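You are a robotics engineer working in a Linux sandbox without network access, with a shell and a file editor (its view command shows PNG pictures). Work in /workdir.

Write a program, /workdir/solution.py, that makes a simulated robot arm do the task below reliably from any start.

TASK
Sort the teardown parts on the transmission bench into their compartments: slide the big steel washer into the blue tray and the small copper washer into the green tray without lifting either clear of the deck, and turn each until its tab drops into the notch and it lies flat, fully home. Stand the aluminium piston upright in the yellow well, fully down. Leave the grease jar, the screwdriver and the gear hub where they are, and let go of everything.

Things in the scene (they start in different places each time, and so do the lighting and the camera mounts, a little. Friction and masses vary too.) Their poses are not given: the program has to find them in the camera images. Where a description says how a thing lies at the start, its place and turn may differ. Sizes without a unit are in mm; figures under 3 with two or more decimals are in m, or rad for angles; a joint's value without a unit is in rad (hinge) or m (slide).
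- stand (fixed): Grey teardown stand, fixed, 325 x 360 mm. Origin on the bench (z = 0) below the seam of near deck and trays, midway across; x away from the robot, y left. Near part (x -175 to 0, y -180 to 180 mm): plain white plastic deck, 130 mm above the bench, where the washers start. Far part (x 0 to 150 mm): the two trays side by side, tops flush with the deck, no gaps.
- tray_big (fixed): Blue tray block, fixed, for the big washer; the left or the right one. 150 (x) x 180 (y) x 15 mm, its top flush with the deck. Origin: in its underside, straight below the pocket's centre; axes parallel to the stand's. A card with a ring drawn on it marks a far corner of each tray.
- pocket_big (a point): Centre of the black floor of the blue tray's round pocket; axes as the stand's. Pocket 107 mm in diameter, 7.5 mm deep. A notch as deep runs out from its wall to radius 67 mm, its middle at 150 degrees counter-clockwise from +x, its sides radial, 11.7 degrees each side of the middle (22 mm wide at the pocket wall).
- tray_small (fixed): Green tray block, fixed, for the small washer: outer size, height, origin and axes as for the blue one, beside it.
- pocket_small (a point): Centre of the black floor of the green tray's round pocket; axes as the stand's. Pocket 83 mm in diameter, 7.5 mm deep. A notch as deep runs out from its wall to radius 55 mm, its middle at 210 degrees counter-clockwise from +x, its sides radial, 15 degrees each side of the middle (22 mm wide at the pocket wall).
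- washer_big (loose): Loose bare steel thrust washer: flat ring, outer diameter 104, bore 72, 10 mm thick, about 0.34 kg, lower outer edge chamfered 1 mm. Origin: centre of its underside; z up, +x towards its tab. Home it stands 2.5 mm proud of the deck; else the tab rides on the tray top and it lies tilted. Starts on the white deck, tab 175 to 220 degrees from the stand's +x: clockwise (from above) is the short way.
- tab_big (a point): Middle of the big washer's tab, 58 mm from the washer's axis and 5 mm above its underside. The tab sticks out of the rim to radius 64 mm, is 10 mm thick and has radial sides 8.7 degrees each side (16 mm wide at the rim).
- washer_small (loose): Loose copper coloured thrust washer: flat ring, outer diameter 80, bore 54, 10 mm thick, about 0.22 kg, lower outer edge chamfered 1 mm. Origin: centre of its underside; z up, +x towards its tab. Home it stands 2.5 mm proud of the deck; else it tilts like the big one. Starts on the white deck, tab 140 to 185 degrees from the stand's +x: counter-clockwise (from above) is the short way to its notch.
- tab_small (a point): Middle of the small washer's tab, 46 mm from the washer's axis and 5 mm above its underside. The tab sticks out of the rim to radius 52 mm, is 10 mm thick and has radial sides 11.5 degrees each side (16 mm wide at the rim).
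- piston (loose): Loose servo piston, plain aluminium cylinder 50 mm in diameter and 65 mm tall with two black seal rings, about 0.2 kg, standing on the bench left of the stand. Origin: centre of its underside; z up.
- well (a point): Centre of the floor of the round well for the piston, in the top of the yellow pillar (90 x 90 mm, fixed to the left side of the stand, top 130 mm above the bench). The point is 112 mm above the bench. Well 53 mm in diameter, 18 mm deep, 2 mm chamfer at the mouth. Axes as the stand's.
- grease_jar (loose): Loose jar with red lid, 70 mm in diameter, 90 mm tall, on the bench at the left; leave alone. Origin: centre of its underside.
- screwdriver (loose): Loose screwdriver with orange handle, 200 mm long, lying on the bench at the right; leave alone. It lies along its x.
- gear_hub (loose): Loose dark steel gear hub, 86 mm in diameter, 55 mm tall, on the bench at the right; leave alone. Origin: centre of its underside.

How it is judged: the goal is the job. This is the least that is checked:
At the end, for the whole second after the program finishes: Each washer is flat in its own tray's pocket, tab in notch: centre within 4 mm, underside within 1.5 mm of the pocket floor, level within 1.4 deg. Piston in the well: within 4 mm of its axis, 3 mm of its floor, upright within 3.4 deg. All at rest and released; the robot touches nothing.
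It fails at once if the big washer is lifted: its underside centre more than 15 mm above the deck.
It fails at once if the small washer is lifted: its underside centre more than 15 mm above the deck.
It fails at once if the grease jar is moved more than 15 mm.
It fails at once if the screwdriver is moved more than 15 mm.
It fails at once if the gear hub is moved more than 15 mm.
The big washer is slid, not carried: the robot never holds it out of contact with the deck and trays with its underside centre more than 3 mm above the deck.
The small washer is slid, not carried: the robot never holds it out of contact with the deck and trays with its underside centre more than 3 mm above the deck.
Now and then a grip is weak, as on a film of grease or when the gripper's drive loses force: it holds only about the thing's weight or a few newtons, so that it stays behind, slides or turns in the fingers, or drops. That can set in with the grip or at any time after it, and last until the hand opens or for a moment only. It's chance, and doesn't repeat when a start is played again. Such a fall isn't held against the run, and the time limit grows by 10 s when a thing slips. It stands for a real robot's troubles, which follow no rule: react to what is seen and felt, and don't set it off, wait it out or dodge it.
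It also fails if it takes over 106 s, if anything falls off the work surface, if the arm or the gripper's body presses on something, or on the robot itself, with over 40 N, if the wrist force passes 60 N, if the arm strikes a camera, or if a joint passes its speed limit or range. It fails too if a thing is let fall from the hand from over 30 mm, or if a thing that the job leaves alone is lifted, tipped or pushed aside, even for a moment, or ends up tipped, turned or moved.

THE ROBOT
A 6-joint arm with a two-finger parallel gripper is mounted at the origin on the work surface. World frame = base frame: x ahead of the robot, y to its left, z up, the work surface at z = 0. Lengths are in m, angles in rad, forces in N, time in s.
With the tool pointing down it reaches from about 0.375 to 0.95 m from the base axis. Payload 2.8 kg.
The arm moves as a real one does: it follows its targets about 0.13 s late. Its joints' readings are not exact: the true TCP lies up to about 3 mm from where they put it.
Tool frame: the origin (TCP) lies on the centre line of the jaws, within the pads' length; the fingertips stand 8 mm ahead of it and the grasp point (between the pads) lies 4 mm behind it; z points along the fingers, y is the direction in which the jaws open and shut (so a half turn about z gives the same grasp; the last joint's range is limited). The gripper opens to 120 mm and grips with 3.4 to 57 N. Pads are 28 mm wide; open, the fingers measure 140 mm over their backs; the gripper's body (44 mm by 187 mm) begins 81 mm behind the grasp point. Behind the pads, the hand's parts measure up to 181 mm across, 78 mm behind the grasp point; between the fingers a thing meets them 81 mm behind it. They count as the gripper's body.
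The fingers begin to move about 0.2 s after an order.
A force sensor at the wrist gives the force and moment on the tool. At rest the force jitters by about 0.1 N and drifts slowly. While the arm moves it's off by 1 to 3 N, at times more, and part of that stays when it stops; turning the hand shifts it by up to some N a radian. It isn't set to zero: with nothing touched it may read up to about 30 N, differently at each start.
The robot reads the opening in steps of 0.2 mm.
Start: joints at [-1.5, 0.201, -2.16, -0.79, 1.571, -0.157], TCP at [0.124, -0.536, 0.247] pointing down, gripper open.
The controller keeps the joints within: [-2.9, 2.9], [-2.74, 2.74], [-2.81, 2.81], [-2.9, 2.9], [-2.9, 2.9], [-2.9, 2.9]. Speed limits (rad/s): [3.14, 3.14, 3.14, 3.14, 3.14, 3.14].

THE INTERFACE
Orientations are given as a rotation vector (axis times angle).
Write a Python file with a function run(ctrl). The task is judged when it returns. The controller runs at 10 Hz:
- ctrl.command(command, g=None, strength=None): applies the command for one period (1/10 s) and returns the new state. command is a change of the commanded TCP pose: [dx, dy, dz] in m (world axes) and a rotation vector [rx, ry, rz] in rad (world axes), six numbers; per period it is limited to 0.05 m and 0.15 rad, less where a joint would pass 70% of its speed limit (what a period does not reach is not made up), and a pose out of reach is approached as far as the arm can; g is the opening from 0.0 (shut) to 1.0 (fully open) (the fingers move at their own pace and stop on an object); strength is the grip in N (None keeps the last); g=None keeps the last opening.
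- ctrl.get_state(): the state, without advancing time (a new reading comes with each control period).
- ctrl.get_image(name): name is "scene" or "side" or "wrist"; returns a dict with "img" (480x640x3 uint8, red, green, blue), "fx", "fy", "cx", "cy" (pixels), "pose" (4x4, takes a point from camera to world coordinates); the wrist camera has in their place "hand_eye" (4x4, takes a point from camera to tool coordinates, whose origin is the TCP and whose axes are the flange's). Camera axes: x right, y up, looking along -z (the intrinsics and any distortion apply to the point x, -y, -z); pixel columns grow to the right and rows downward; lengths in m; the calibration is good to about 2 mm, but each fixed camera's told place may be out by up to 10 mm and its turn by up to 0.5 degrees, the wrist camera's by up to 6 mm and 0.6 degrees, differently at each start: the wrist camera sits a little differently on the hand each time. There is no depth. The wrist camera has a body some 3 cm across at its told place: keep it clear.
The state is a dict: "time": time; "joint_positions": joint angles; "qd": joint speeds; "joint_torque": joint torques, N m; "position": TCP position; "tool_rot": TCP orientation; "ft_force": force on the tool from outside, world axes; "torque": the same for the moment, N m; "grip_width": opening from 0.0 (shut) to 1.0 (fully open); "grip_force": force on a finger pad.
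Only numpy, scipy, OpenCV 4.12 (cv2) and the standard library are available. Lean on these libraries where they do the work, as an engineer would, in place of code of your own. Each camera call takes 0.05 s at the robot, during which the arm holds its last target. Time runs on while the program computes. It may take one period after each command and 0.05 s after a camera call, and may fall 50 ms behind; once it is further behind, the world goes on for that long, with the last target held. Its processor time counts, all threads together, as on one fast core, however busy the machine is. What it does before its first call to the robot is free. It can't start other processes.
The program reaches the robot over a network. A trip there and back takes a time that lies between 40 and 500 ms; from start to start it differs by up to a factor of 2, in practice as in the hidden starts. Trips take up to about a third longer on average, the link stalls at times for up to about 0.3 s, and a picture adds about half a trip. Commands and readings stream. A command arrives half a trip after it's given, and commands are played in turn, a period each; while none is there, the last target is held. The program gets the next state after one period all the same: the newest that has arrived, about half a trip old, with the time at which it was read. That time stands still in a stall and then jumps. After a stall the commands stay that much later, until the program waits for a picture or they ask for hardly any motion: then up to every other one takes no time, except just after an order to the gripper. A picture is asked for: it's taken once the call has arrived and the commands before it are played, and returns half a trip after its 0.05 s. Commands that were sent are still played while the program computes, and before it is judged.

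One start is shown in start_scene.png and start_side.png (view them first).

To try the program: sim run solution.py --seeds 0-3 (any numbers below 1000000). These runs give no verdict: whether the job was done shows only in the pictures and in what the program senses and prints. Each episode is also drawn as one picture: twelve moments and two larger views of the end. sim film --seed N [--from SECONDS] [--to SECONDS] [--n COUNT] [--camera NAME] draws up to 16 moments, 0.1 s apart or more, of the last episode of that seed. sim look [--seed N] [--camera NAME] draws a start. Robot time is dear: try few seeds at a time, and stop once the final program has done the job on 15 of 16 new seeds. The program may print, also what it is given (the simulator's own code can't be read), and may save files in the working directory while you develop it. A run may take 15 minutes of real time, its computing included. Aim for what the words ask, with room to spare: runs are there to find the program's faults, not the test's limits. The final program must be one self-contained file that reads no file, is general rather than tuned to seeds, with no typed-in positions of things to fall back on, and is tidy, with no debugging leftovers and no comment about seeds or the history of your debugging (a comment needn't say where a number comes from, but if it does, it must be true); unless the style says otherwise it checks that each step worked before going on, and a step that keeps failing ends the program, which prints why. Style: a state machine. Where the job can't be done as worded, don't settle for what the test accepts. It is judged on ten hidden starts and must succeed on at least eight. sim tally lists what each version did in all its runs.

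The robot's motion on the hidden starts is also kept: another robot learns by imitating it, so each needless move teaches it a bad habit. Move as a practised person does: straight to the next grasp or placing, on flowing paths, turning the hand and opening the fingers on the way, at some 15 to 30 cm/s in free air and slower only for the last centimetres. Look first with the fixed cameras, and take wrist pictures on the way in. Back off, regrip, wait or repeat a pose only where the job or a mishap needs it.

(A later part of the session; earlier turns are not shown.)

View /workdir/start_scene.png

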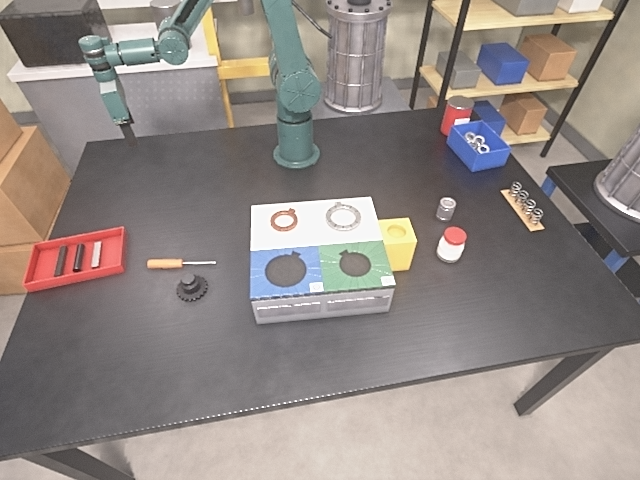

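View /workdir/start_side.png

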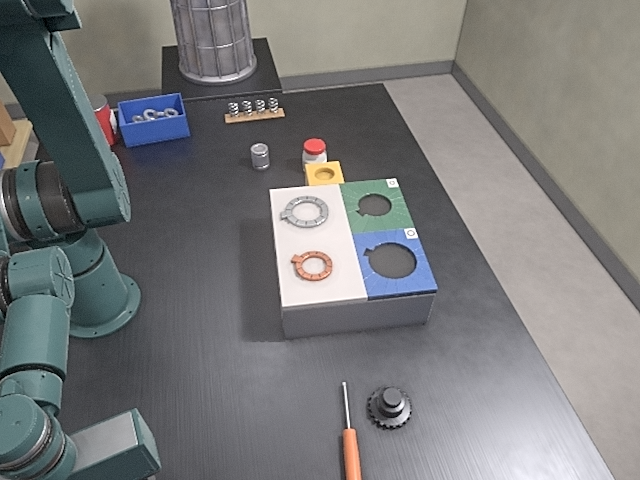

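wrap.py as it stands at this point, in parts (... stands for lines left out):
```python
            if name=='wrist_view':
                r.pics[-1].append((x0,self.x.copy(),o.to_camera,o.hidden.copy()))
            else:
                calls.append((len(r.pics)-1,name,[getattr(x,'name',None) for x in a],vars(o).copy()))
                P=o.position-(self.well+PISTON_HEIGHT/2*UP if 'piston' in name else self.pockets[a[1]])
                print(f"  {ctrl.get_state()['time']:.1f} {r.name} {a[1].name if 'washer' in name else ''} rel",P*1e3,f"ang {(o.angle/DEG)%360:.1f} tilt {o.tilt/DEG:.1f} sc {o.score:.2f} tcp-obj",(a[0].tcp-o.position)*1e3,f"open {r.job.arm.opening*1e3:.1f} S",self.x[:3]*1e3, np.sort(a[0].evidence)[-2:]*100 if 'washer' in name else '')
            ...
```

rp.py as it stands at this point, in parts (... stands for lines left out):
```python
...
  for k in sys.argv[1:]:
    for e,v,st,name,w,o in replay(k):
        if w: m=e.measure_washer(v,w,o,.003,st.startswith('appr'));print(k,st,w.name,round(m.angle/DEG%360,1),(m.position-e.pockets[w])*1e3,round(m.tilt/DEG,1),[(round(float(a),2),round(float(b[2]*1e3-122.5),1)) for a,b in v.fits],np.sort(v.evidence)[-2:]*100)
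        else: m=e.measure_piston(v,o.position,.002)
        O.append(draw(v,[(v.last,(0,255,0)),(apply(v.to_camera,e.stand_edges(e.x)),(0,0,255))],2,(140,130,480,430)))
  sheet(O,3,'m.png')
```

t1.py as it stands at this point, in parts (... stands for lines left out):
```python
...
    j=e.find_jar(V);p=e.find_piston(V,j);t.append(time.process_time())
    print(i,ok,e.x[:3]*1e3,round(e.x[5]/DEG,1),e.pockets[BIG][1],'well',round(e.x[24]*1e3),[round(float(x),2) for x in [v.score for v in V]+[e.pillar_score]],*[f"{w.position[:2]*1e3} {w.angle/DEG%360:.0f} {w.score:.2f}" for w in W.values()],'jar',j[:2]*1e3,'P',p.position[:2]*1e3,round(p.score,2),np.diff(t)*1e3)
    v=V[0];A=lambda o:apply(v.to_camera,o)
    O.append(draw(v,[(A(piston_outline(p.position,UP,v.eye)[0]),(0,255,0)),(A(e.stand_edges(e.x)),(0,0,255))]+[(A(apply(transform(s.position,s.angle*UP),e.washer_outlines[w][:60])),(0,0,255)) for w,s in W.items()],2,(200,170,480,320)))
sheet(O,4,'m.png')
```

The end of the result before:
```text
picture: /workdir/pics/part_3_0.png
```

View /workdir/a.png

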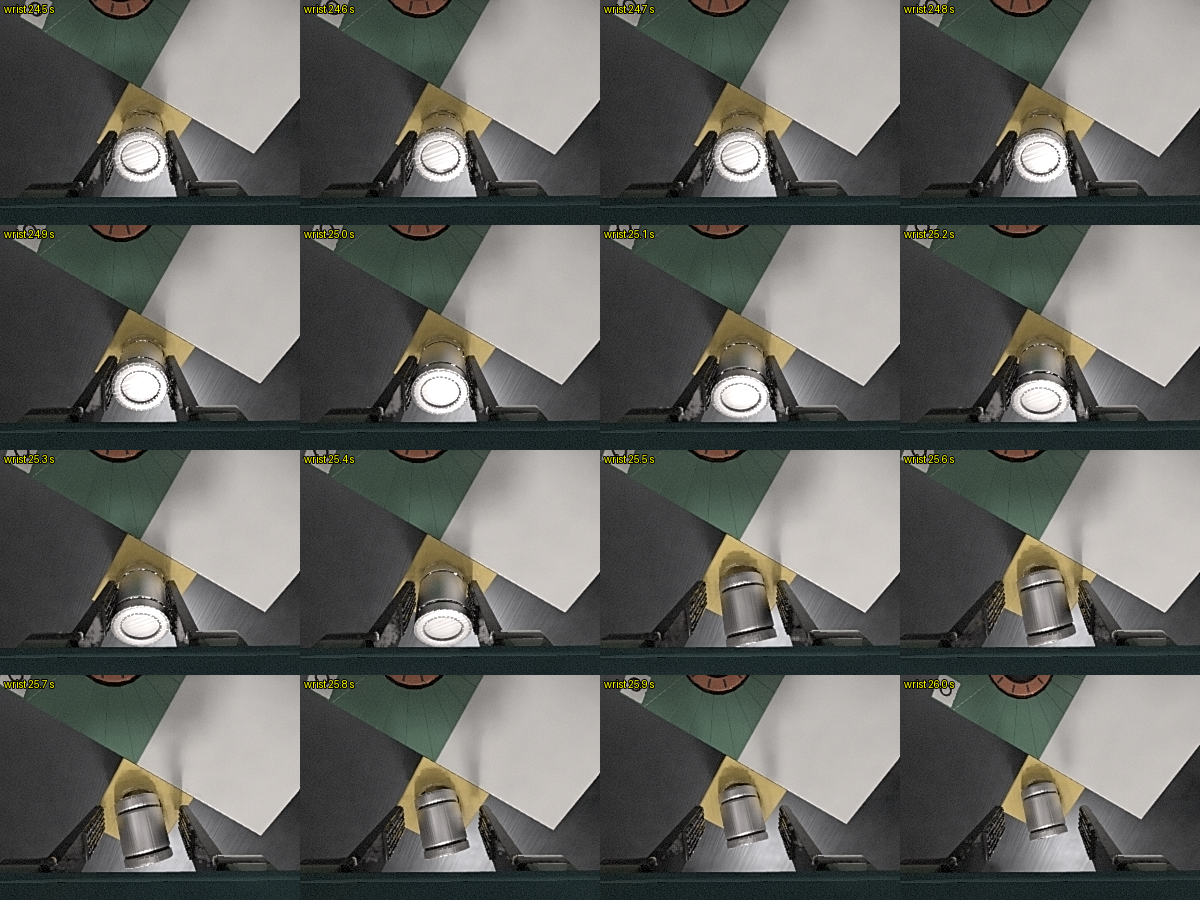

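```bash
cd /workdir; python3 - <<'E'
s=open('part1.py').read()
a=s.index('    def find_washers');b=s.index('    def find_jar')
s=s[:a]+'''    def find_washers(self, views):
        """Search the white deck: for the small washer by its colour, then for the big one by its rims."""
        small, _ = self.find_ring(views, np.arange(DECK_NEAR, 0, 2 * MM), span(HALF_WIDTH, 2 * MM),
                                  DECK_Z + WASHER_THICKNESS, (SMALL.bore, SMALL.radius),
                                  lambda red, green, blue: (red - blue) / 60)
        places = grid(np.arange(DECK_NEAR + BIG.bore, -BIG.bore / 2, 4 * MM), span(HALF_WIDTH - BIG.bore, 4 * MM), [DECK_Z])
        big, _ = self.place_rims(views, BIG, places[np.linalg.norm(places[:, :2] - small, axis=1) > BIG.radius + SMALL.radius])
        found = {}
        for washer, place in ((BIG, big), (SMALL, np.r_[small, DECK_Z])):
            place, score = self.place_rims(views, washer, around(place, 3 * MM, MM))
            angle = self.best_turn(views, tab_outline(washer), place, np.arange(*washer.start_angles, DEG))
            found[washer] = Sighting(place, UP, angle, score)
        return found

    @staticmethod
    def place_rims(views, washer, places):
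        """The best of the places for a washer's rims, and its score."""
        rims = rims_outline(washer, 10 * MM)
        score = scan(views, lambda _: rims + places[:, None, None], 0.7)
        return places[score.argmax()], score.max()

    @staticmethod
    def best_turn(views, outline, place, angles):
        outlines = turned(outline, angles) + place
        return angles[scan(views, lambda _: outlines).argmax()]

'''+s[b:]
s=s.replace('''            rough = self.scan_washer([view], washer, marks, np.r_[expected.position[:2], DECK_Z - depth], reach,
                                     expected.angle + span(MARK_PITCH / 2, 1.5 * DEG))
            x = np.r_[rough.position, tilt, rough.angle]
''','''            place, _ = self.place_rims([view], washer, around(np.r_[expected.position[:2], DECK_Z - depth], reach, 1.5 * MM))
            x = np.r_[place, tilt, self.best_turn([view], marks, place, expected.angle + span(MARK_PITCH / 2, 1.5 * DEG))]
''')
s=s.replace('washer_rings','rims_outline')
s=s.replace('''def box(xs, ys, zs):
    return grid(xs, ys, zs)
''','''def around(centre, reach, step, heights=(0.0,)):
    return centre + grid(span(reach, step), span(reach, step), heights)


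def tipped(tilt, towards):
    """Unit vector(s) tipped from the vertical by `tilt` in the direction `towards`."""
    tilt = np.asarray(tilt)[..., None]
    return np.sin(tilt) * heading(towards) + np.cos(tilt) * UP
''').replace(" box("," grid(").replace("[box(","[grid(").replace("(box(","(grid(")
a=s.index('def piston_outline');b=s.index('# ------------------------------------------------------------------------------------ seeing')
s=s[:a]+'''def piston_outline(centres, axes, eye, step=4 * MM):
    """Outlines (m, n, 2, 3) of pistons with the given middles and axes, as seen from `eye`."""
    centres, axes = np.broadcast_arrays(np.atleast_2d(centres), np.atleast_2d(axes))
    sight = eye - centres
    nearer = axes * np.where(np.sum(sight * axes, 1, keepdims=True) < 0, -1, 1)
    across = np.cross(nearer, sight)
    across /= np.linalg.norm(across, axis=1, keepdims=True)
    frame = np.stack([np.cross(across, nearer), across, nearer], 1)
    r, h = PISTON_RADIUS, PISTON_HEIGHT / 2
    front = arc(r, 2 * step, gap=np.pi / 2) * (-1, -1, 1)
    local = np.concatenate([arc(PISTON_END_RADIUS, step) + h * UP, arc(PISTON_DISH_RADIUS, 1.5 * step) + h * UP, front - h * UP,
                            *[polyline([(0, y, -h), (0, y, h)], 1.5 * step) for y in (-r, r)]])
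    return centres[:, None, None] + (local.reshape(-1, 3) @ frame).reshape(len(centres), -1, 2, 3)


'''+s[b:]
s=s.replace("PISTON_RADIUS, PISTON_HEIGHT, PISTON_DISH_RADIUS = 0.025, 0.065, 0.016","PISTON_RADIUS, PISTON_HEIGHT = 0.025, 0.065\nPISTON_END_RADIUS, PISTON_DISH_RADIUS = 0.0246, 0.016")
a=s.index('    def measure_piston')
s=s[:a]+'''    def measure_piston(self, view, places, axes=UP, height_spread=0.3 * MM, tilt_spread=0.1 * DEG):
        """The piston's pose from a wrist picture: the best of the candidates for its middle and axis, refined."""
        places, axes = np.broadcast_arrays(places, axes)
        eye = view.eye
        best = scan([view], lambda _: piston_outline(places, axes, eye, 8 * MM), 1.0).argmax()

        def axis_at(x):
            return transform(x[:3], x[3:])[:3, :3] @ axes[best]

        def outline_at(x):
            return apply(view.to_camera, piston_outline(x[:3], axis_at(x), eye)[0])

        x = np.r_[places[best], 0, 0, 0]
        spread = np.square([0.01, 0.01, height_spread] + [tilt_spread] * 3)
        x, _ = fit(view, outline_at, x, np.diag(spread), x, range(6), (4, 3, 2, 2))
        view.last = outline_at(x)
        return Sighting(x[:3], axis_at(x), score=scan([view], lambda _: piston_outline(x[:3], axis_at(x), eye))[0])
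'''
a=s.index('    # Wrist camera.')
s=s[:a]+'''    def find_fallen_piston(self, views, earlier, near):
        """Search around a place for the piston, standing or lying, where the pictures differ from `earlier` ones."""
        places = around(near * (1, 1, 0), 0.3, 7 * MM)
        on_top = ((box_distance(places, *STAND_BOX) == 0) | (box_distance(places, *pillar_box(self.well)) == 0))
        places[on_top, 2] = DECK_Z
        changed = np.zeros(len(places), bool)
        for view, before in zip(views, earlier):
            change = cv2.blur((cv2.absdiff(view.image, before.image).max(2) > 18).astype(np.float32), (9, 9))
            pixels = view.pixels(apply(view.to_camera, places + PISTON_RADIUS * UP)).astype(np.float32)
            changed |= cv2.remap(change, pixels[None], None, cv2.INTER_LINEAR)[0] > 0.35
        lies = [(PISTON_HEIGHT / 2, UP)] + [(PISTON_RADIUS, axis) for axis in heading(np.arange(12) * np.pi / 12)]

        def best_of(middles, axes):
            middles, axes = np.broadcast_arrays(middles, axes)
            rough = np.argsort(scan(views, lambda view: piston_outline(middles, axes, view.eye, 12 * MM), 1.0))[-12:]
            shifts = around(0.0, 4 * MM, 2 * MM)
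            middles, axes = (middles[rough, None] + shifts).reshape(-1, 3), np.repeat(axes[rough], len(shifts), 0)
            score = scan(views, lambda view: piston_outline(middles, axes, view.eye))
            return Sighting(middles[score.argmax()], axes[score.argmax()], score=score.max())

        found = [best_of(*poses_in_well(self.well))]
        for spots in (places[changed & on_top], places[changed & ~on_top]):
            if len(spots):
                found += [best_of(spots + height * UP, axis) for height, axis in lies]
            for view in views:
                self.hide_stand(view)
        return max(found, key=lambda sighting: sighting.score)

'''+s[a:]
a=s.index('        half = np.array([-1, 1])\n        view.hide');b=s.index('    def find_piston')
s=s[:a]+'''        for low, high in (STAND_BOX, pillar_box(self.well)):
            view.hide(apply(view.to_camera, grid(*zip((*low[:2], DECK_Z / 2), high))), 1)

'''+s[b:]
s=s.replace("PILLAR_HALF = 0.045\n","STAND_BOX = (DECK_NEAR, -HALF_WIDTH, 0.0), (TRAY_FAR, HALF_WIDTH, DECK_Z)\nPILLAR_HALF = 0.045\n")
s=s.replace('''# An outline is''','''def box_distance(points, low, high):
    return np.linalg.norm(np.maximum(np.maximum(np.subtract(low, points), points - high), 0), axis=-1)


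def pillar_box(well):
    return (*(well[:2] - PILLAR_HALF), 0.0), (*(well[:2] + PILLAR_HALF), DECK_Z)


def poses_in_well(well):
    """Middles and axes with which the piston may stand or lean in the well."""
    tilt, towards, along, rise = grid(np.arange(0, 70, 10) * DEG, np.arange(16) * np.pi / 8, span(6 * MM, 4 * MM),
                                      np.arange(0, 0.02, 4 * MM)).T
    axes = tipped(tilt, towards)
    foot = well + along[:, None] * heading(towards) + (PISTON_RADIUS * np.sin(tilt) + rise)[:, None] * UP
    return foot + PISTON_HEIGHT / 2 * axes, axes


# An outline is''')
s=s.replace("        self.last_tool = tool\n","        self.hand_seen = True\n").replace("self.last_tool is None","not self.hand_seen").replace("self.outline = self.last_tool = None","self.outline = None\n        self.hand_seen = False")
s=s.replace("        view.yaw = np.arctan2(tool[1, 0], tool[0, 0]) - self.stand_yaw\n","")
s=s.replace("HAND_HALF_SIZE = (0.022, 0.094)","HAND_HALF_SIZE = (0.022, 0.094)\nGRASP_POINT = -0.004")
open('part1.py','w').write(s)
E
cat > part2.py <<'E'


# ------------------------------------------------------------------------------------ moving

def bezier(*controls, count=120):
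    """A smooth path from the first control point to the last."""
    return BPoly(np.array(controls, float)[:, None], [0, 1])(np.linspace(0, 1, count))


def hand_pose(position, yaw, lean=0.0):
    return np.r_[position, yaw, lean]


def hand_rotation(pose):
    """The tool points down with its x axis along `yaw`; `lean` tips the hand that way, about the line of the jaws."""
    return Rotation.from_euler("ZYX", [pose[3], pose[4], np.pi])


def raised(pose, height):
    """The pose, brought up to at least the given height."""
    return np.r_[pose[:2], max(pose[2], height), pose[3:]]


def backed(pose, distance):
    """The pose, drawn back along the fingers."""
    return np.r_[pose[:3] + distance * tipped(pose[4], pose[3]), pose[3:]]


def slow_end(path, stretch, slow, fast):
    """Speeds for a path that ends slowly."""
    return np.where(np.linalg.norm(path[:, :3] - path[-1, :3], axis=1) < stretch, slow, fast)


def clipped(vector, limit):
    return vector * min(1.0, limit / (np.linalg.norm(vector) + 1e-12))


class Arm:
    """Streams smooth motions. Poses are (x, y, z, yaw, lean) in the stand's frame."""

    CRUISE, ACCELERATION = 0.28, 0.7
    TURN_LEVER = 0.2            # a turn of one radian counts as a move of this length
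    REACH = (0.39, 0.93)
    WRIST_HEIGHT = 0.25         # roughly, from the TCP back to the wrist joints
    WRIST_RANGE = 2.7

    def __init__(self, ctrl, eyes):
        self.ctrl, self.eyes = ctrl, eyes
        self.state = ctrl.get_state()
        x_axis = Rotation.from_rotvec(self.state["tool_rot"]).apply([1, 0, 0])
        self.target = hand_pose(START_TCP, np.arctan2(x_axis[1], x_axis[0]))
        self.sent_position, self.sent_rotation = self.target[:3], hand_rotation(self.target)
        self.order = (None, None)

    def to_world(self, poses):
        poses = np.array(poses, float)
        poses[..., :3] = apply(self.eyes.stand, poses[..., :3])
        poses[..., 3] += self.eyes.stand_yaw
        return poses

    @property
    def pose(self):
        """The commanded pose."""
        position = apply(np.linalg.inv(self.eyes.stand), self.target[:3])
        return hand_pose(position, self.target[3] - self.eyes.stand_yaw, self.target[4])

    @property
    def position(self):
        """The measured place of the TCP."""
        return apply(np.linalg.inv(self.eyes.stand), self.state["position"])

    @property
    def opening(self):
        return self.state["grip_width"] * MAX_OPENING

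    def can_reach(self, pose):
        """Whether the wrist is within reach, and the last joint can make up the yaw that the base's turn leaves."""
        world = self.to_world(pose)
        x, y = backed(world, self.WRIST_HEIGHT)[:2]
        return (abs(np.arctan2(y, x) - world[3]) < self.WRIST_RANGE - abs(world[4]) / 2
                and self.REACH[0] - 0.015 < np.hypot(x, y) < self.REACH[1])

    def fingers(self, opening, strength=None):
        """Order the fingers to an opening; the order goes out with the next command."""
        self.order = (opening / MAX_OPENING, strength)

    def step(self, target):
        """One period towards a pose in the world frame, within what one command may ask."""
        move = clipped(target[:3] - self.sent_position, 0.04)
        turn = clipped((hand_rotation(target) * self.sent_rotation.inv()).as_rotvec(), 0.145)
        self.state = self.ctrl.command(np.r_[move, turn], *self.order)
        self.target = target
        self.sent_position, self.sent_rotation = self.sent_position + move, Rotation.from_rotvec(turn) * self.sent_rotation

    def hold(self, periods):
        for _ in range(periods):
            self.step(self.target)

    def take_stock(self, state):
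        """With the arm at rest: if it is far from its commands, some were cut short, so go by its readings."""
        self.state, rotation = state, Rotation.from_rotvec(state["tool_rot"])
        astray = (np.linalg.norm(state["position"] - self.sent_position) > 8 * MM
                  or (rotation * self.sent_rotation.inv()).magnitude() > 4 * DEG)
        if astray and np.abs(state["qd"]).max() < 0.01:
            self.sent_position, self.sent_rotation = np.array(state["position"]), rotation

    def follow(self, path, speeds=CRUISE, limit=25.0, watch=None):
        """Follow a path at the given speed(s). Returns False if `watch()` came true, or if the force on the
        tool stayed more than `limit` off; then the arm goes back to where that was felt."""
        path = self.to_world(path)
        scale = [1, 1, 1, self.TURN_LEVER, self.TURN_LEVER]
        along = np.r_[0, np.cumsum(np.linalg.norm(np.diff(path, axis=0) * scale, axis=1) + 1e-9)]
        marks = np.linspace(0, along[-1], 300)
        squared = np.interp(marks, along, np.broadcast_to(speeds, len(path))) ** 2
        squared[[0, -1]] = 0
        speeds = np.sqrt(np.min(squared + 2 * self.ACCELERATION * abs(marks - marks[:, None]), axis=1))
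        times = np.r_[0, np.cumsum(2 * np.diff(marks) / (speeds[1:] + speeds[:-1]))]
        ticks = np.interp(np.linspace(0, times[-1], int(np.ceil(times[-1] / PERIOD)) + 1)[1:], times, marks)
        resting, pressed_at = np.array(self.state["ft_force"]), None
        for target in np.stack([np.interp(ticks, along, column) for column in path.T], 1):
            self.step(target)
            if np.linalg.norm(self.state["ft_force"] - resting) < limit:
                pressed_at = None
            elif pressed_at is None:
                pressed_at = np.array(self.state["position"])
            else:
                self.target = np.r_[pressed_at, self.target[3:]]
                self.hold(3)
                return False
            if watch and watch():
                return False
        return True

    def route(self, goal, height):
        """One curve that rises towards `height` first and keeps out of the arm's inner reach."""
        start = self.pose
        above = raised(start, height)
        path = bezier(start, above, above, goal) if above[2] > start[2] else bezier(start, goal)
        world = self.to_world(path)[:, :3] * (1, 1, 0)
        nearest = world[np.linalg.norm(world, axis=1).argmin()]
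        outward = nearest * max(0.0, self.REACH[0] / np.linalg.norm(nearest) - 1)
        path[:, :3] += np.outer(np.sin(np.linspace(0, np.pi, len(path))), outward @ self.eyes.stand[:3, :3])
        return path


# ---------------------------------------------------------------------------------- planning

def bore_opening(washer, play):
    """The opening at which the corners of the fingers' backs stand `play` inside the bore."""
    return 2 * (np.sqrt((washer.bore - play) ** 2 - FINGER_HALF_WIDTH ** 2) - FINGER_THICKNESS)


def washer_discs(washer, centre, angle):
    """Discs (centre, radius) that cover a washer and its tab, or its pocket and notch."""
    tab = (washer.radius + washer.tab_radius) / 2 * heading(angle)[:2]
    return [(centre[..., :2], washer.pocket_radius), (centre[..., :2] + tab, 0.014)]


def plan_tow(washer, seen, goal, obstacles):
    """The shortest gentle curve (x, y) to the pocket that stays on the deck and clear of the obstacles' discs."""
    start, goal = seen.position[:2], goal[:2]
    bends = around(0.0, 0.12, 0.02)[:, :2]
    share = np.linspace(0, 1, 120)[:, None]
    tracks = start + share * (goal - start) + 2 * share * (1 - share) * bends[:, None]
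    gaps = [np.linalg.norm(centres - other, axis=-1) - radius - other_radius
            for centres, radius in washer_discs(washer, tracks, seen.angle) for other, other_radius in obstacles]
    gaps += [HALF_WIDTH - abs(tracks[..., 1]) - washer.bore, tracks[..., 0] - DECK_NEAR - washer.bore]
    room = np.min(gaps, axis=(0, 2))
    lengths = np.linalg.norm(np.diff(tracks, axis=1), axis=2).sum(1)
    best = np.argmax(5 * np.minimum(room, 0.015) - lengths - 0.01 * np.linalg.norm(bends, axis=1))
    if room[best] < 0:
        raise Failure(f"there is no free way to slide the {washer.name} to its pocket")
    return tracks[best]


def hand_points(opening):
    """Points on the fingers, the hand, the camera and the wrist, in the tool frame."""
    sides, back = np.array([-1, 0, 1]), opening / 2 + FINGER_THICKNESS
    return np.vstack([grid(FINGER_HALF_WIDTH * sides, (-back, back), np.linspace(FINGERTIP, -0.08, 6)),
                      grid(HAND_HALF_SIZE[0] * sides, span(HAND_HALF_SIZE[1], HAND_HALF_SIZE[1] / 6), (-0.082, -0.12)),
                      grid((0.05, 0.095), (-0.01, 0.03), (-0.135, -0.175)),
                      grid(0.05 * sides, 0.05 * sides, (-0.18, -0.24, -0.3))])


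def clearance(points, well, jar):
    """How near the points come to the bench, the stand, the pillar or the jar."""
    from_jar = np.hypot(np.maximum(np.linalg.norm(points[:, :2] - jar[:2], axis=1) - JAR_RADIUS, 0),
                        np.maximum(points[:, 2] - JAR_HEIGHT, 0))
    return np.min([4 * points[:, 2], box_distance(points, *STAND_BOX), box_distance(points, *pillar_box(well)), from_jar])


# ----------------------------------------------------------------------------------- the job

class Job:
    """The state machine. Each state does one step, checks it, and returns the next state."""

    TRIES = 4
    SEEN = 0.35                                 # the score from which a part counts as seen

    # Heights of the TCP.
    CLEAR_Z = DECK_Z + 0.045
    LOOK_Z = DECK_Z + 0.065
    SEARCH_Z = DECK_Z + 0.16
    TOW_Z = DECK_Z + FINGERTIP + 3.8 * MM
    TURN_Z = DECK_Z + FINGERTIP - 1.5 * MM
    HOME_Z = DECK_Z + FINGERTIP - 4.5 * MM
    CARRY_Z = DECK_Z + FINGERTIP + PISTON_HEIGHT + 5 * MM   # clears the stand even if the piston slides down

    ENTRY_PLAY, TOW_PLAY, GRIP_PLAY = 5 * MM, 0.3 * MM, -8 * MM
    SEAM_RISE = 1.5 * MM
    LAST_TURN = 10 * DEG
    WASHER_GRIP, PISTON_GRIP = 10.0, 30.0
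    PISTON_OPENING = 0.076

    def __init__(self, ctrl):
        self.eyes = Eyes(ctrl)
        self.arm = Arm(ctrl, self.eyes)
        self.setbacks = Counter()
        self.washers, self.to_do = {}, []
        self.first_views = self.piston = self.jar = None

    def run(self):
        state = self.survey
        while state:
            state = state()

    def retry(self, state, reason):
        self.setbacks[reason] += 1
        if self.setbacks[reason] >= self.TRIES:
            raise Failure(f"{reason}, {self.TRIES} times")
        print(f"Trying again: {reason}.")
        return state

    def look(self, settle=2):
        """A wrist picture, once the arm has caught up with its commands."""
        self.arm.hold(settle)
        parts = [drum(seen.position, washer.radius + 3 * MM, WASHER_THICKNESS) for washer, seen in self.washers.items()]
        if self.piston.position[2] > DECK_Z:
            parts.append(drum(self.piston.position - PISTON_HEIGHT / 2 * UP, PISTON_RADIUS, PISTON_HEIGHT))
        view = self.eyes.wrist_view(parts)
        self.arm.take_stock(view.state)
        return view

    def survey(self):
        """Find everything with the fixed cameras, and choose the order that makes the shorter way."""
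        self.first_views = views = self.eyes.fixed_views()
        if not self.eyes.find_stand(views):
            return self.retry(self.survey, "the stand was not found")
        self.washers = self.eyes.find_washers(views)
        if min(seen.score for seen in self.washers.values()) < 0.1:
            return self.retry(self.survey, "a washer was not found")
        self.jar = self.eyes.find_jar(views)
        if self.jar is None:
            return self.retry(self.survey, "the jar, which the hand must keep clear of, was not found")
        self.piston = self.eyes.find_piston(views, self.jar)
        if self.piston.score < self.SEEN:
            return self.retry(self.survey, "the piston was not found")

        def way(order):
            stops = [self.arm.pose[:3]]
            for washer in order:
                stops += [self.washers[washer].position, self.eyes.pockets[washer]]
            return np.linalg.norm(np.diff(stops + [self.piston.position], axis=0), axis=1).sum()

        self.to_do = min([BIG, SMALL], [SMALL, BIG], key=way)
        return self.approach_washer

    # The washers.

    @property
    def washer(self):
        return self.to_do[0]

    def over_washer(self, z):
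        """The hand over the washer's centre, turned so that the camera sees the tab beside the fingers."""
        seen = self.washers[self.washer]
        poses = [hand_pose(np.r_[seen.position[:2], z], share * wrap(seen.angle + np.pi / 2)) for share in np.linspace(1, 0, 30)]
        return next(filter(self.arm.can_reach, poses), poses[0])

    def move_over_deck(self, goal, opening):
        """Go to a pose above the deck, setting the fingers once they are out of the parts."""
        def set_fingers():
            if self.arm.pose[2] > DECK_Z + 0.025:
                self.arm.fingers(opening)

        return self.arm.follow(self.arm.route(goal, max(goal[2], self.LOOK_Z)), watch=set_fingers)

    def approach_washer(self):
        washer = self.washer
        if not self.move_over_deck(self.over_washer(self.LOOK_Z), bore_opening(washer, self.ENTRY_PLAY)):
            return self.retry(self.approach_washer, "the hand met something on the way to a washer")
        view = self.look()
        expected = self.washers[washer]
        on_deck = expected.position[0] < TRAY_FAR / 3
        seen = self.eyes.measure_washer(view, washer, expected, 0.02 if self.setbacks else 6 * MM, level=on_deck)
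        if view.score < self.SEEN or seen.score < self.SEEN:
            return self.retry(self.approach_washer, f"the wrist camera did not find the {washer.name}")
        self.washers[washer] = seen
        return self.enter_bore

    def enter_bore(self):
        goal = self.over_washer(self.TOW_Z)
        path = bezier(self.arm.pose, raised(goal, self.CLEAR_Z), goal)
        if not self.arm.follow(path, slow_end(path, 0.012, 0.06, Arm.CRUISE), limit=12):
            return self.retry(self.approach_washer, f"the fingers missed the bore of the {self.washer.name}")
        return self.tow_washer

    def tow_washer(self):
        """Slide the washer with the fingers loose in its bore.

        The hand slows and rises a little where the leading rim meets the seam, so as not to hold the rim
        down against it, and sinks with the washer as that tips into the pocket.
        """
        washer, pocket = self.washer, self.eyes.pockets[self.washer]
        other = SMALL if washer is BIG else BIG
        obstacles = (washer_discs(other, self.washers[other].position, self.washers[other].angle)
                     + washer_discs(other, self.eyes.pockets[other], other.notch_angle))
        track = plan_tow(washer, self.washers[washer], pocket, obstacles)
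        rim, left = track[:, 0] + washer.radius, np.linalg.norm(track - pocket[:2], axis=1)
        path = np.tile(self.arm.pose, (len(track), 1))
        path[:, :2] = track
        path[:, 2] = np.minimum(self.TOW_Z + np.interp(rim, [-0.012, 0.012], [0, self.SEAM_RISE]),
                                np.interp(left, [4 * MM, washer.pocket_radius - washer.bore],
                                          [self.TURN_Z, self.TOW_Z + self.SEAM_RISE]))
        speeds = slow_end(path, 0.018, 0.04, np.where(abs(rim) < 0.01, 0.08, 0.16))
        self.arm.fingers(bore_opening(washer, self.TOW_PLAY), self.WASHER_GRIP)
        self.arm.hold(1)

        def grip_on_arrival():
            if np.linalg.norm(self.arm.pose[:2] - pocket[:2]) < 6 * MM:
                self.arm.fingers(bore_opening(washer, self.GRIP_PLAY))

        arrived = self.arm.follow(path, speeds, watch=grip_on_arrival)
        self.washers[washer].position = np.r_[self.arm.pose[:2], DECK_Z]
        return self.turn_washer if arrived else self.leave_bore(f"the {washer.name} caught on the way")

    def leave_bore(self, reason):
        self.arm.fingers(bore_opening(self.washer, self.ENTRY_PLAY))
        self.arm.hold(4)
        return self.retry(self.approach_washer, reason)

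    def turning_path(self, turn, centre, grip):
        """Turn the washer about its `centre` while bringing that to the middle of the pocket; `grip` is the TCP's place."""
        start, share = self.arm.pose, np.linspace(0, 1, 60)
        turn = next((part for part in turn * share[::-1] if self.arm.can_reach(start + (0, 0, 0, part, 0))), 0.0)
        path = np.tile(start, (len(share), 1))
        lever = (grip - centre) * (1, 1, 0)
        shift = np.outer(share, self.eyes.pockets[self.washer] - centre)
        path[:, :2] += (shift + Rotation.from_rotvec(np.outer(share * turn, UP)).apply(lever) - lever)[:, :2]
        path[:, 3] += share * turn
        self.washers[self.washer].position[:2] = self.eyes.pockets[self.washer][:2]
        self.washers[self.washer].angle += turn
        return path

    def turn_washer(self):
        """With the fingers spread in the bore, turn the tab to just short of the notch and see how the washer lies."""
        washer = self.washer
        turn = wrap(washer.notch_angle - self.washers[washer].angle)
        self.arm.fingers(bore_opening(washer, self.GRIP_PLAY))
        self.arm.hold(1)
        if abs(turn) > self.LAST_TURN:
            here = self.arm.pose[:3]
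            self.arm.follow(self.turning_path(turn - np.sign(turn) * self.LAST_TURN, here, here))
        seen = self.eyes.measure_washer(self.look(), washer, self.washers[washer], 4.5 * MM, level=False)
        if seen.score < self.SEEN or abs(self.arm.opening - bore_opening(washer, 0.0)) > 6 * MM:
            return self.leave_bore(f"the {washer.name} is not on the fingers")
        self.washers[washer] = seen
        return self.seat_washer

    def seat_washer(self):
        """Turn the rest of the way and follow the tab down into the notch."""
        washer, seen = self.washer, self.washers[self.washer]
        path = self.turning_path(wrap(washer.notch_angle - seen.angle), seen.position + WASHER_THICKNESS / 2 * seen.axis,
                                 self.arm.position)
        left = abs(path[:, 3] - path[-1, 3])
        path[1:, 2] = np.interp(left[1:], [0, 5 * DEG], [self.HOME_Z, self.TURN_Z])
        self.arm.follow(path, np.where(left < 5 * DEG, 0.045, Arm.CRUISE))
        return self.check_washer

    def check_washer(self):
        """Let go, and see whether the washer lies home."""
        washer = self.washer
        self.arm.fingers(bore_opening(washer, self.ENTRY_PLAY))
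        seen = self.eyes.measure_washer(self.look(4), washer, self.washers[washer], 4.5 * MM, level=False)
        if seen.score < self.SEEN:
            return self.leave_bore(f"the {washer.name} was not seen in its pocket")
        self.washers[washer] = seen
        offset = seen.position - self.eyes.pockets[washer]
        if (np.hypot(*offset[:2]) < 3 * MM and offset[2] < 2.5 * MM and seen.tilt < 2.3 * DEG
                and abs(wrap(seen.angle - washer.notch_angle)) < 6 * DEG):
            self.to_do.pop(0)
            return self.approach_washer if self.to_do else self.approach_piston
        self.arm.follow(bezier(self.arm.pose, self.over_washer(self.TURN_Z)))
        self.arm.fingers(bore_opening(washer, self.GRIP_PLAY))
        self.arm.hold(3)
        return self.retry(self.turn_washer, f"the {washer.name} is not home")

    # The piston.

    @property
    def piston_home(self):
        return self.eyes.well + PISTON_HEIGHT / 2 * UP

    def plan_grasp(self):
        """The deepest grasp, with the least turning, that leaves the hand room.

        A fallen piston is taken with the hand leaning towards its top, so that leaning back stands it up.
        """
        piston, now, points = self.piston, self.arm.pose, hand_points(self.PISTON_OPENING)
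        tilt, towards = np.arccos(piston.axis[2].clip(-1, 1)), np.arctan2(piston.axis[1], piston.axis[0])
        if tilt < 5 * DEG:
            options = grid([0.010, 0.018, 0.026], now[3] + span(np.pi, 10 * DEG), [0.0])
        else:
            leans = tilt / 2 + span(10 * DEG, 10 * DEG)
            options = np.vstack([grid([0.012, 0.018], [towards + halves * np.pi], leans * (-1) ** halves) for halves in range(-2, 3)])
        best, best_merit = None, -np.inf
        for height, yaw, lean in options:
            pose = backed(hand_pose(piston.position + height * piston.axis, yaw, lean), GRASP_POINT)
            if self.arm.can_reach(pose):
                room = clearance(pose[:3] + hand_rotation(pose).apply(points), self.eyes.well, self.jar)
                merit = 4 * min(room, 0.02) - height - 0.01 * abs(yaw - now[3]) - 0.05 * abs(abs(lean) - tilt / 2)
                if room > 4 * MM and merit > best_merit:
                    best, best_merit = pose, merit
        if best is None:
            raise Failure("there is no room to grip the piston where it is")
        return best

    def approach_piston(self):
        expected = self.piston
        hover = hand_pose(expected.position, self.plan_grasp()[3])
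        if not self.move_over_deck(raised(hover, max(self.CLEAR_Z, hover[2] + 0.08)), self.PISTON_OPENING):
            return self.retry(self.approach_piston, "the hand met something on the way to the piston")
        view, reach = self.look(), 0.03 if self.setbacks else 8 * MM
        if expected.tilt < 5 * DEG:
            seen = self.eyes.measure_piston(view, around(expected.position, reach, 2 * MM))
        else:
            seen = self.eyes.measure_piston(view, around(expected.position, reach, 2 * MM), expected.axis, MM, 6 * DEG)
        if seen.score < self.SEEN:
            return self.retry(self.search_piston, "the wrist camera did not find the piston")
        self.piston = seen
        return self.grip_piston

    def holds_piston(self):
        return abs(self.arm.opening - 2 * PISTON_RADIUS) < 4 * MM

    def grip_piston(self):
        grasp = self.plan_grasp()
        path = bezier(self.arm.pose, raised(backed(grasp, 0.05), self.arm.pose[2] - 0.02), backed(grasp, 0.05), grasp)
        if not self.arm.follow(path, slow_end(path, 0.015, 0.08, Arm.CRUISE), limit=12):
            return self.retry(self.search_piston, "the hand met something on the way down to the piston")
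        self.arm.fingers(0.0, self.PISTON_GRIP)
        for _ in range(15):
            self.arm.hold(1)
            if self.holds_piston() and self.arm.state["grip_force"] > self.PISTON_GRIP / 2:
                return self.carry_piston
        self.arm.fingers(self.PISTON_OPENING)
        self.arm.hold(4)
        return self.retry(self.approach_piston, "the fingers got no firm hold of the piston")

    def upright_pose(self, middle, yaw, tcp):
        """The hand pose that holds the piston upright with its middle at `middle`; `tcp` is where the hand is now."""
        now = self.arm.pose
        tilt = np.arctan2(self.piston.axis @ heading(now[3]), self.piston.axis[2])
        goal = hand_pose(middle, yaw, now[4] - tilt)
        goal[:3] += (hand_rotation(goal) * hand_rotation(now).inv()).apply(tcp - self.piston.position)
        return goal

    def carry_piston(self):
        start, middle = self.arm.pose, np.r_[self.eyes.well[:2], self.CARRY_Z - 0.006]
        yaws = start[3] + np.array(sorted(span(np.pi, 10 * DEG), key=abs))
        goal = next(filter(self.arm.can_reach, (self.upright_pose(middle, yaw, start[:3]) for yaw in yaws)), None)
        if goal is None:
            raise Failure("the well is out of reach")
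        if not self.arm.follow(self.arm.route(goal, goal[2]), watch=lambda: not self.holds_piston()):
            return self.lost_piston
        self.piston = Sighting(middle, UP)
        return self.sight_well

    def sight_well(self):
        """Over the well, see how the piston sits in the fingers: it may have slid down or turned."""
        view = self.look()
        if not self.holds_piston():
            return self.lost_piston
        slid = self.piston.position + view.tcp - self.arm.pose[:3]
        upright = self.eyes.measure_piston(view, around(slid, 3 * MM, 1.5 * MM, np.arange(-0.03, 0.016, 2 * MM)), UP, 2 * MM)
        along, tilt, drop = grid(span(0.012, 2 * MM), span(40 * DEG, 5 * DEG), np.arange(-0.024, 0.012, 4 * MM)).T
        yaw = self.arm.pose[3]
        self.piston = upright
        if upright.score < 0.55:
            leaning = self.eyes.measure_piston(view, slid + np.outer(along, heading(yaw)) + np.outer(drop, UP),
                                               tipped(tilt, yaw), 2 * MM, 2 * DEG)
            if leaning.tilt > 3 * DEG and leaning.score > upright.score + 0.05:
                self.piston = leaning
        if self.piston.score < self.SEEN:
            return self.retry(self.sight_well, "the piston was not seen in the fingers")
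        return self.insert_piston

    def insert_piston(self):
        """Lower the piston, slowest where its foot passes the mouth of the well."""
        start = self.arm.pose
        goal = self.upright_pose(self.piston_home - 0.5 * MM * UP, start[3], self.arm.position)
        mouth = goal[2] + DECK_Z - WELL_FLOOR_Z
        above = raised(goal, mouth + 0.012)
        path = np.vstack([bezier(start, raised(above, start[2]), above), bezier(above, goal)])
        speeds = np.interp(path[:, 2] - mouth, [-0.008, -0.004, 0.004, 0.010, 0.03], [0.04, 0.018, 0.018, 0.05, Arm.CRUISE])
        pressed = not self.arm.follow(path, speeds, limit=12, watch=lambda: not self.holds_piston())
        if not self.holds_piston():
            return self.lost_piston
        if pressed and self.arm.pose[2] > goal[2] + 5 * MM:
            back = raised(self.arm.pose, start[2])
            self.arm.follow(bezier(self.arm.pose, back), limit=np.inf)
            self.piston = Sighting(self.piston_home + back[:3] - goal[:3], UP)
            return self.retry(self.sight_well, "the piston caught at the mouth of the well")
        self.piston = Sighting(self.piston_home, UP)
        return self.release_piston

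    def release_piston(self):
        self.arm.fingers(self.PISTON_OPENING)
        self.arm.hold(3)
        start = self.arm.pose
        self.arm.follow(bezier(start, backed(start, 0.06)), limit=np.inf)
        return self.check_piston

    def check_piston(self):
        seen = self.eyes.measure_piston(self.look(), around(self.piston_home, 3 * MM, 1.5 * MM, np.arange(-0.002, 0.02, 2 * MM)),
                                        UP, 2 * MM)
        offset = seen.position - self.piston_home
        if seen.score > 0.45 and np.hypot(*offset[:2]) < 4 * MM and offset[2] < 6 * MM:
            return None
        return self.retry(self.search_piston, "the piston does not stand in the well")

    def lost_piston(self):
        """The piston left the fingers. If the hand had hardly moved sideways, it is likely to stand below."""
        self.arm.fingers(self.PISTON_OPENING)
        left_behind = self.piston.position[2] < DECK_Z and self.arm.position[2] < self.piston.position[2] + 0.09
        return self.retry(self.approach_piston if left_behind else self.search_piston, "the piston slipped from the fingers")

    def search_piston(self):
        """Lift the hand out of the way and look for the piston with all the cameras."""
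        self.arm.fingers(self.PISTON_OPENING)
        start = self.arm.pose
        self.arm.follow(self.arm.route(raised(hand_pose(start[:3], start[3]), self.SEARCH_Z), self.LOOK_Z), limit=np.inf)
        wrist = self.look()
        seen = self.eyes.find_fallen_piston(self.eyes.fixed_views() + [wrist], self.first_views, start[:3])
        if seen.score < 0.3:
            return self.retry(self.search_piston, "the piston was not found after its fall")
        self.piston = seen
        in_well = seen.tilt < 5 * DEG and np.linalg.norm(seen.position - self.piston_home) < 8 * MM
        return self.check_piston if in_well else self.approach_piston


def run(ctrl):
    try:
        Job(ctrl).run()
        print("Done: both washers are home and the piston stands in its well.")
    except Failure as failure:
        print(f"Stopped: {failure}.")
E
sed -i "s/for a in/for a in/; s/\[getattr(x,'name',None) for x in a\]/[getattr(x,'name',None) for x in a]/" wrap.py
sed -i "s/m=e.measure_piston(v,o.position,.002)/m=e.measure_piston(v,o.position[None],o.axis)/" rp.py
sed -i "s/e.washer_outlines\[w\]\[:60\]/tab_outline(w)/" t1.py; OMP_NUM_THREADS=1 python3 t1.py | cut -c40-; bash dev.sh 0-3
```

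```text
9 well -31 [0.88, 0.9, 0.89] [-104.   93.] 215 0.59 [-92. -95.] 140 0.66 jar [-75. 546.] P [-132.  437.] 0.64 [251.1  54.   94. ]
ll -31 [0.76, 0.87, 0.65] [-97. -95.] 178 0.55 [-85.  78.] 171 0.53 jar [120. 300.] P [ 26. 345.] 0.69 [260.6  57.5  90.5]
ell -29 [0.88, 0.81, 0.84] [-90.  87.] 218 0.45 [-89. -91.] 155 0.61 jar [-21. 447.] P [-232.  339.] 0.69 [221.7  51.5  86.1]
ll -29 [0.88, 0.75, 0.84] [-91. -87.] 189 0.55 [-90.  91.] 140 0.67 jar [ 12. 414.] P [-140.  409.] 0.7 [224.6  53.   87.2]
ell -31 [0.78, 0.88, 0.8] [-88.  97.] 218 0.59 [-84. -99.] 173 0.55 jar [  3. 363.] P [-160.  265.] 0.7 [221.2  62.6  91.2]
ll -29 [0.9, 0.89, 0.86] [-93. -88.] 193 0.64 [-84.  94.] 162 0.66 jar [ 30. 453.] P [-28. 353.] 0.6 [255.2  55.7  88.1]
 well -31 [0.74, 0.9, 0.76] [-84.  93.] 178 0.44 [-100.  -85.] 168 0.59 jar [  0. 471.] P [-134.  535.] 0.73 [233.8  52.5 101.1]
ell -27 [0.88, 0.89, 0.76] [-95.  88.] 219 0.53 [-87. -90.] 148 0.65 jar [-45. 363.] P [-152.  301.] 0.72 [226.9  63.3  91.8]
l -29 [0.84, 0.87, 0.83] [-99.  94.] 186 0.54 [-92. -89.] 179 0.64 jar [  3. 450.] P [-198.  459.] 0.76 [241.   51.4  97.5]
l -31 [0.9, 0.88, 0.88] [-88.  97.] 190 0.56 [-89. -95.] 149 0.66 jar [ 66. 456.] P [ -4. 527.] 0.65 [217.4  49.3  73.1]
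well -31 [0.87, 0.89, 0.67] [-89.  94.] 183 0.50 [-86. -98.] 147 0.59 jar [ 12. 459.] P [-154.  431.] 0.65 [232.5  57.8  82.5]
9 well -31 [0.8, 0.89, 0.87] [-99.  83.] 205 0.45 [-94. -87.] 183 0.47 jar [-63. 420.] P [-304.  537.] 0.69 [215.1  50.2  88.2]
well -29 [0.9, 0.82, 0.8] [-99.  87.] 197 0.47 [-84. -95.] 170 0.63 jar [ 87. 279.] P [-130.  321.] 0.75 [215.1  65.1  88. ]
well -29 [0.9, 0.79, 0.89] [-95.  93.] 197 0.59 [-101.  -85.] 153 0.65 jar [-69. 354.] P [-228.  371.] 0.64 [232.   61.7  84.3]
ll -29 [0.86, 0.9, 0.8] [-90. -83.] 186 0.47 [-88.  87.] 159 0.68 jar [ 60. 444.] P [-22. 503.] 0.73 [225.9  53.   95.9]
ell -29 [0.89, 0.9, 0.77] [-85.  82.] 195 0.36 [-99. -90.] 153 0.65 jar [ 12. 420.] P [-178.  477.] 0.78 [207.4  51.5  83.7]
seed 0: ran (44.7 s, 1.4 s of it while the program computed)
  peaks (forces smoothed over 0.04 s; joint_speed as a share of its limit): {'wrist_N': 50.31, 'joint_speed': 0.59}
  printed:
      3.8 approach_washer big washer rel [-179.1  183.7    7.5] ang 213.8 tilt 0.0 sc 0.83 tcp-obj [-1.9 -3.7 64.6] open 35.3 S [ 591.6 -142.3    0.5] [ 0.6 61. ]
    Trying again: the big washer caught on the way.
      7.6 approach_washer big washer rel [-117.4  120.3    7.5] ang 207.4 tilt 0.0 sc 0.85 tcp-obj [-5.9  7.  63.1] open 35.3 S [ 591.8 -142.1    1. ] [-10.5  62.3]
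      11.7 turn_washer big washer rel [-0.1  0.2  2. ] ang 160.1 tilt 4.8 sc 0.91 tcp-obj [ 0.4 -1.3 11.2] open 47.8 S [ 591.8 -141.3    1. ] [-16.7  48.2]
      13.1 check_washer big washer rel [ 1.   0.7 -1.8] ang 150.7 tilt 0.1 sc 0.90 tcp-obj [-1.1 -2.1 12.3] open 35.5 S [ 591.7 -141.5    0.7] [-10.5  62.8]
      14.7 approach_washer small washer rel [-169.  -183.3    7.5] ang 141.1 tilt 0.0 sc 0.80 tcp-obj [ 2.7 -0.6 65. ] open 13.9 S [ 591.6 -142.3    0.5] [-20.9  54.4]
      19.7 turn_washer small washer rel [-0.  -0.3  2.5] ang 198.5 tilt 6.1 sc 0.88 tcp-obj [ 0.6  0.6 10.9] open 26.8 S [ 591.2 -141.9    0.4] [-12.   59.5]
      21.2 check_washer small washer rel [ 0.7 -1.4 -1.2] ang 208.9 tilt 0.7 sc 0.86 tcp-obj [-0.2  0.7 11.4] open 14.1 S [ 591.3 -141.4    0.3] [ 6.3 76.5]
      23.6 approach_piston  rel [-101.8  210.3 -112. ] ang 0.0 tilt 0.0 sc 0.68 tcp-obj [ -0.3   1.  142.2] open 76.0 S [ 591.2 -141.4    0.3] 
      27.7 sight_well  rel [ 0.   1.2 55.4] ang 0.0 tilt 0.0 sc 0.60 tcp-obj [-0.2  0.5  8.5] open 49.6 S [ 591.4 -142.5    0.2] 
      30.7 check_piston  rel [-1.6 -3.3 -1.3] ang 0.0 tilt 0.0 sc 0.14 tcp-obj [ 0.8  2.7 65.7] open 76.0 S [ 591.  -141.3    0.6] 
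    Trying again: the piston does not stand in the well.
      34.8 approach_piston  rel [-8.7  5.9  6.5] ang 0.0 tilt 21.4 sc 0.45 tcp-obj [ 0.2 -4.2 82.8] open 76.0 S [ 590.3 -140.     0.2] 
      37.6 sight_well  rel [-1.1  0.5 58.6] ang 0.0 tilt 0.0 sc 0.39 tcp-obj [-3.4  2.6 10.6] open 51.9 S [ 591.4 -141.9    0.9] 
      37.6 sight_well  rel [-10.3   1.8  51.2] ang 0.0 tilt 1.0 sc 0.52 tcp-obj [ 5.8  1.3 18. ] open 51.9 S [ 591.4 -141.9    0.9] 
    Trying again: the piston caught at the mouth of the well.
      40.4 sight_well  rel [-0.5  1.3 61.8] ang 0.0 tilt 0.0 sc 0.67 tcp-obj [0.3 1.6 7.1] open 50.1 S [ 590.9 -141.4    1.1] 
      43.3 check_piston  rel [ 1.   0.8 -1. ] ang 0.0 tilt 0.0 sc 0.60 tcp-obj [ 9.3  0.6 63.5] open 76.0 S [ 591.  -141.4    1.5] 
    DONE
    key 72441 H [-3.3  3.  -0.8] [ 0.1 -0.4 -0.1]
seed 1: ran (38.41 s, 0.77 s of it while the program computed)
  peaks (forces smoothed over 0.04 s; joint_speed as a share of its limit): {'wrist_N': 39.51, 'joint_speed': 0.34}
  printed:
      3.7 approach_washer big washer rel [-171.7   -4.8    7.5] ang 181.2 tilt 0.0 sc 0.81 tcp-obj [-0.4 -4.6 64.8] open 35.3 S [559.8  59.1  -0. ] [11.2 65.8]
      7.6 turn_washer big washer rel [0.9 0.1 2.7] ang 160.4 tilt 4.8 sc 0.88 tcp-obj [ 0.2 -0.7 10.5] open 48.0 S [558.7  59.9   0.1] [-13.5  64.2]
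      9.0 check_washer big washer rel [ 1.2 -0.3 -1. ] ang 151.0 tilt 0.2 sc 0.91 tcp-obj [-2.2  0.  10.5] open 35.5 S [558.9  59.6   0.1] [-10.5  96. ]
      10.9 approach_washer small washer rel [-161.2   -8.9    7.5] ang 163.8 tilt 0.0 sc 0.04 tcp-obj [ 2.4 -4.1 64.9] open 13.9 S [558.4  59.9  -0.1] [-10.4  18.6]
    Trying again: the wrist camera did not find the small washer.
      11.5 approach_washer small washer rel [-163.8   -3.2    7.5] ang 173.4 tilt 0.0 sc 0.70 tcp-obj [ 3.8 -8.4 64.2] open 13.9 S [558.7  59.6   0.1] [-15.7  22.2]
    Trying again: the small washer caught on the way.
      15.1 approach_washer small washer rel [-106.6    0.2    7.5] ang 171.0 tilt 0.0 sc 0.70 tcp-obj [-2.  -2.2 63.4] open 13.9 S [559.   59.8   0.3] [-4.5 15.2]
      18.5 turn_washer small washer rel [0.1 0.3 2.5] ang 198.2 tilt 6.1 sc 0.79 tcp-obj [ 0.6 -0.2 11.1] open 27.0 S [558.8  59.6   0.3] [-10.5  45.9]
      20.0 check_washer small washer rel [ 1.5 -1.1 -0.3] ang 208.3 tilt 1.5 sc 0.73 tcp-obj [-0.8  0.5 10.3] open 14.1 S [558.2  60.2   0.1] [-1.4 44.2]
      22.0 approach_piston  rel [  56.5  118.8 -112. ] ang 0.0 tilt 0.0 sc 0.74 tcp-obj [ -0.7  -0.6 142.2] open 76.0 S [557.9  61.3   0.2] 
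      25.5 sight_well  rel [ 0.7  3.4 55.9] ang 0.0 tilt 0.0 sc 0.62 tcp-obj [-0.  -0.4  7.9] open 49.6 S [557.8  59.1  -0.2] 
    Trying again: the piston caught at the mouth of the well.
      28.2 sight_well  rel [-0.1  3.7 58.5] ang 0.0 tilt 0.0 sc 0.46 tcp-obj [ 1.6 -4.2  3.9] open 49.6 S [557.5  59.5  -0. ] 
      28.3 sight_well  rel [ 0.8  4.8 54.7] ang 0.0 tilt 14.4 sc 0.57 tcp-obj [ 0.7 -5.4  7.7] open 49.6 S [557.5  59.5  -0. ] 
    Trying again: the piston caught at the mouth of the well.
      31.3 sight_well  rel [ 3.  -1.9 63.2] ang 0.0 tilt 0.0 sc 0.68 tcp-obj [ 0.5 -3.6 -0.5] open 49.6 S [557.7  59.7   0.1] 
    Trying again: the piston caught at the mouth of the well.
      34.1 sight_well  rel [ 0.7 -0.6 65.3] ang 0.0 tilt 0.0 sc 0.60 tcp-obj [ 0.3 -1.4 -3.9] open 49.6 S [557.9  59.7   0.4] 
      37.0 check_piston  rel [ 0.7  0.4 -1.2] ang 0.0 tilt 0.0 sc 0.56 tcp-obj [  0.4 -15.1  52. ] open 76.0 S [558.6  59.2   0.7] 
    DONE
    key 89601 H [ 2.6  1.6 -0.6] [ 0.2 -0.2  0. ]
seed 2: ran (28.47 s, 0.56 s of it while the program computed)
  peaks (forces smoothed over 0.04 s; joint_speed as a share of its limit): {'wrist_N': 18.98, 'joint_speed': 0.42}
  printed:
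      3.4 approach_washer small washer rel [-166.3 -181.8    7.5] ang 155.3 tilt 0.0 sc 0.76 tcp-obj [ 2.6  4.9 65.6] open 13.9 S [593.8 -79.1  -1. ] [-20.9  46.1]
      8.1 turn_washer small washer rel [1.2 0.4 1.8] ang 202.1 tilt 5.9 sc 0.65 tcp-obj [ 0.6 -0.5 11.5] open 26.6 S [592.7 -78.1  -0.7] [-10.5  61.3]
      9.5 check_washer small washer rel [ 1.6 -1.1  0.1] ang 208.6 tilt 1.1 sc 0.74 tcp-obj [-2.1  0.3  9.6] open 14.1 S [592.7 -77.9  -0.6] [-5.2 79.1]
      11.1 approach_washer big washer rel [-166.4  178.4    7.5] ang 218.5 tilt 0.0 sc 0.85 tcp-obj [ 2.9 -0.7 65.1] open 35.3 S [592.4 -78.4  -0.7] [ 0.1 61.5]
      16.0 turn_washer big washer rel [-0.5  0.5  2.4] ang 161.7 tilt 4.5 sc 0.88 tcp-obj [-0.2 -1.5 11.1] open 47.6 S [593.4 -78.3  -0.7] [ 1.7 91.8]
      17.5 check_washer big washer rel [ 0.1  1.8 -2. ] ang 151.2 tilt 0.1 sc 0.93 tcp-obj [-1.3 -0.7 11.6] open 35.5 S [593.6 -78.6  -0.6] [-10.5 108.9]
      20.5 approach_piston  rel [-204.6  114.8 -112. ] ang 0.0 tilt 0.0 sc 0.67 tcp-obj [  1.4  -2.6 141.6] open 76.0 S [593.6 -78.5  -0.5] 
      24.2 sight_well  rel [-0.7  1.1 55.2] ang 0.0 tilt 0.0 sc 0.64 tcp-obj [-0.1 -0.1  7.8] open 49.6 S [593.3 -78.7  -0.4] 
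      27.1 check_piston  rel [ 0.3 -0.6 -0.8] ang 0.0 tilt 0.0 sc 0.60 tcp-obj [-0.8 -0.2 65.5] open 76.0 S [592.8 -78.   -0.1] 
    DONE
    key 37 H [-2.   3.3  0.7] [0.1 0.1 0.6]
seed 3: ran (34.33 s, 0.78 s of it while the program computed)
  peaks (forces smoothed over 0.04 s; joint_speed as a share of its limit): {'wrist_N': 43.0, 'joint_speed': 0.43}
  printed:
      3.8 approach_washer big washer rel [-167.     3.     7.5] ang 187.9 tilt 0.0 sc 0.84 tcp-obj [ 2.9  1.9 64.2] open 35.3 S [617.2 -62.3   0.6] [-4.4 82.1]
    Trying again: the big washer caught on the way.
      7.5 approach_washer big washer rel [-115.9    4.     7.5] ang 188.3 tilt 0.0 sc 0.86 tcp-obj [-3.4 -2.3 63.2] open 35.3 S [617.6 -62.2   1.3] [-11.7  83.8]
      11.1 turn_washer big washer rel [1.  0.3 3. ] ang 158.1 tilt 4.2 sc 0.88 tcp-obj [ 0.6 -0.7 11. ] open 48.0 S [616.8 -61.1   1.2] [-11.8  89.8]
      12.6 check_washer big washer rel [-0.2 -0.3 -0.5] ang 151.5 tilt 0.2 sc 0.88 tcp-obj [-2.5  0.2  8. ] open 35.5 S [616.7 -61.3   1.2] [-20.3  82.2]
      14.6 approach_washer small washer rel [-168.4    3.5    7.5] ang 140.0 tilt 0.0 sc 0.79 tcp-obj [ 5.9 -3.6 65.2] open 13.9 S [615.5 -60.7   1.2] [-14.9  63.7]
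      19.2 turn_washer small washer rel [-1.1 -0.2  2.9] ang 197.2 tilt 5.7 sc 0.77 tcp-obj [ 0.7  0.8 10.9] open 27.2 S [616.4 -61.    1.1] [-10.3  30. ]
      20.7 check_washer small washer rel [-0.2 -0.3 -1.6] ang 208.3 tilt 0.2 sc 0.85 tcp-obj [-0.9  1.3 10.3] open 14.1 S [616.2 -60.7   1. ] [-3. 78.]
      23.2 approach_piston  rel [-114.   185.4 -112. ] ang 0.0 tilt 0.0 sc 0.77 tcp-obj [  5.   -1.5 143.9] open 76.0 S [616.1 -60.7   1. ] 
      27.1 sight_well  rel [-0.3  2.5 55.7] ang 0.0 tilt 0.0 sc 0.62 tcp-obj [ 0.2 -0.5  7.6] open 49.6 S [615.7 -61.6   0.8] 
    Trying again: the piston caught at the mouth of the well.
      30.0 sight_well  rel [ 2.1  1.2 59.9] ang 0.0 tilt 0.0 sc 0.66 tcp-obj [ 1.2 -2.1  2.6] open 49.6 S [615.2 -60.9   0.8] 
      32.9 check_piston  rel [ 0.2 -0.3  0.2] ang 0.0 tilt 0.0 sc 0.58 tcp-obj [-0.1 -1.7 59.4] open 76.0 S [615.3 -60.9   0.9] 
    DONE
    key 74810 H [-1.5 -0.  -2. ] [ 0.1 -0.2  0. ]
seed 0 drawn, picture: /workdir/pics/film_28_0.png
seed 1 drawn, picture: /workdir/pics/film_28_1.png
seed 2 drawn, picture: /workdir/pics/film_28_2.png
seed 3 drawn, picture: /workdir/pics/film_28_3.png
4 run
```

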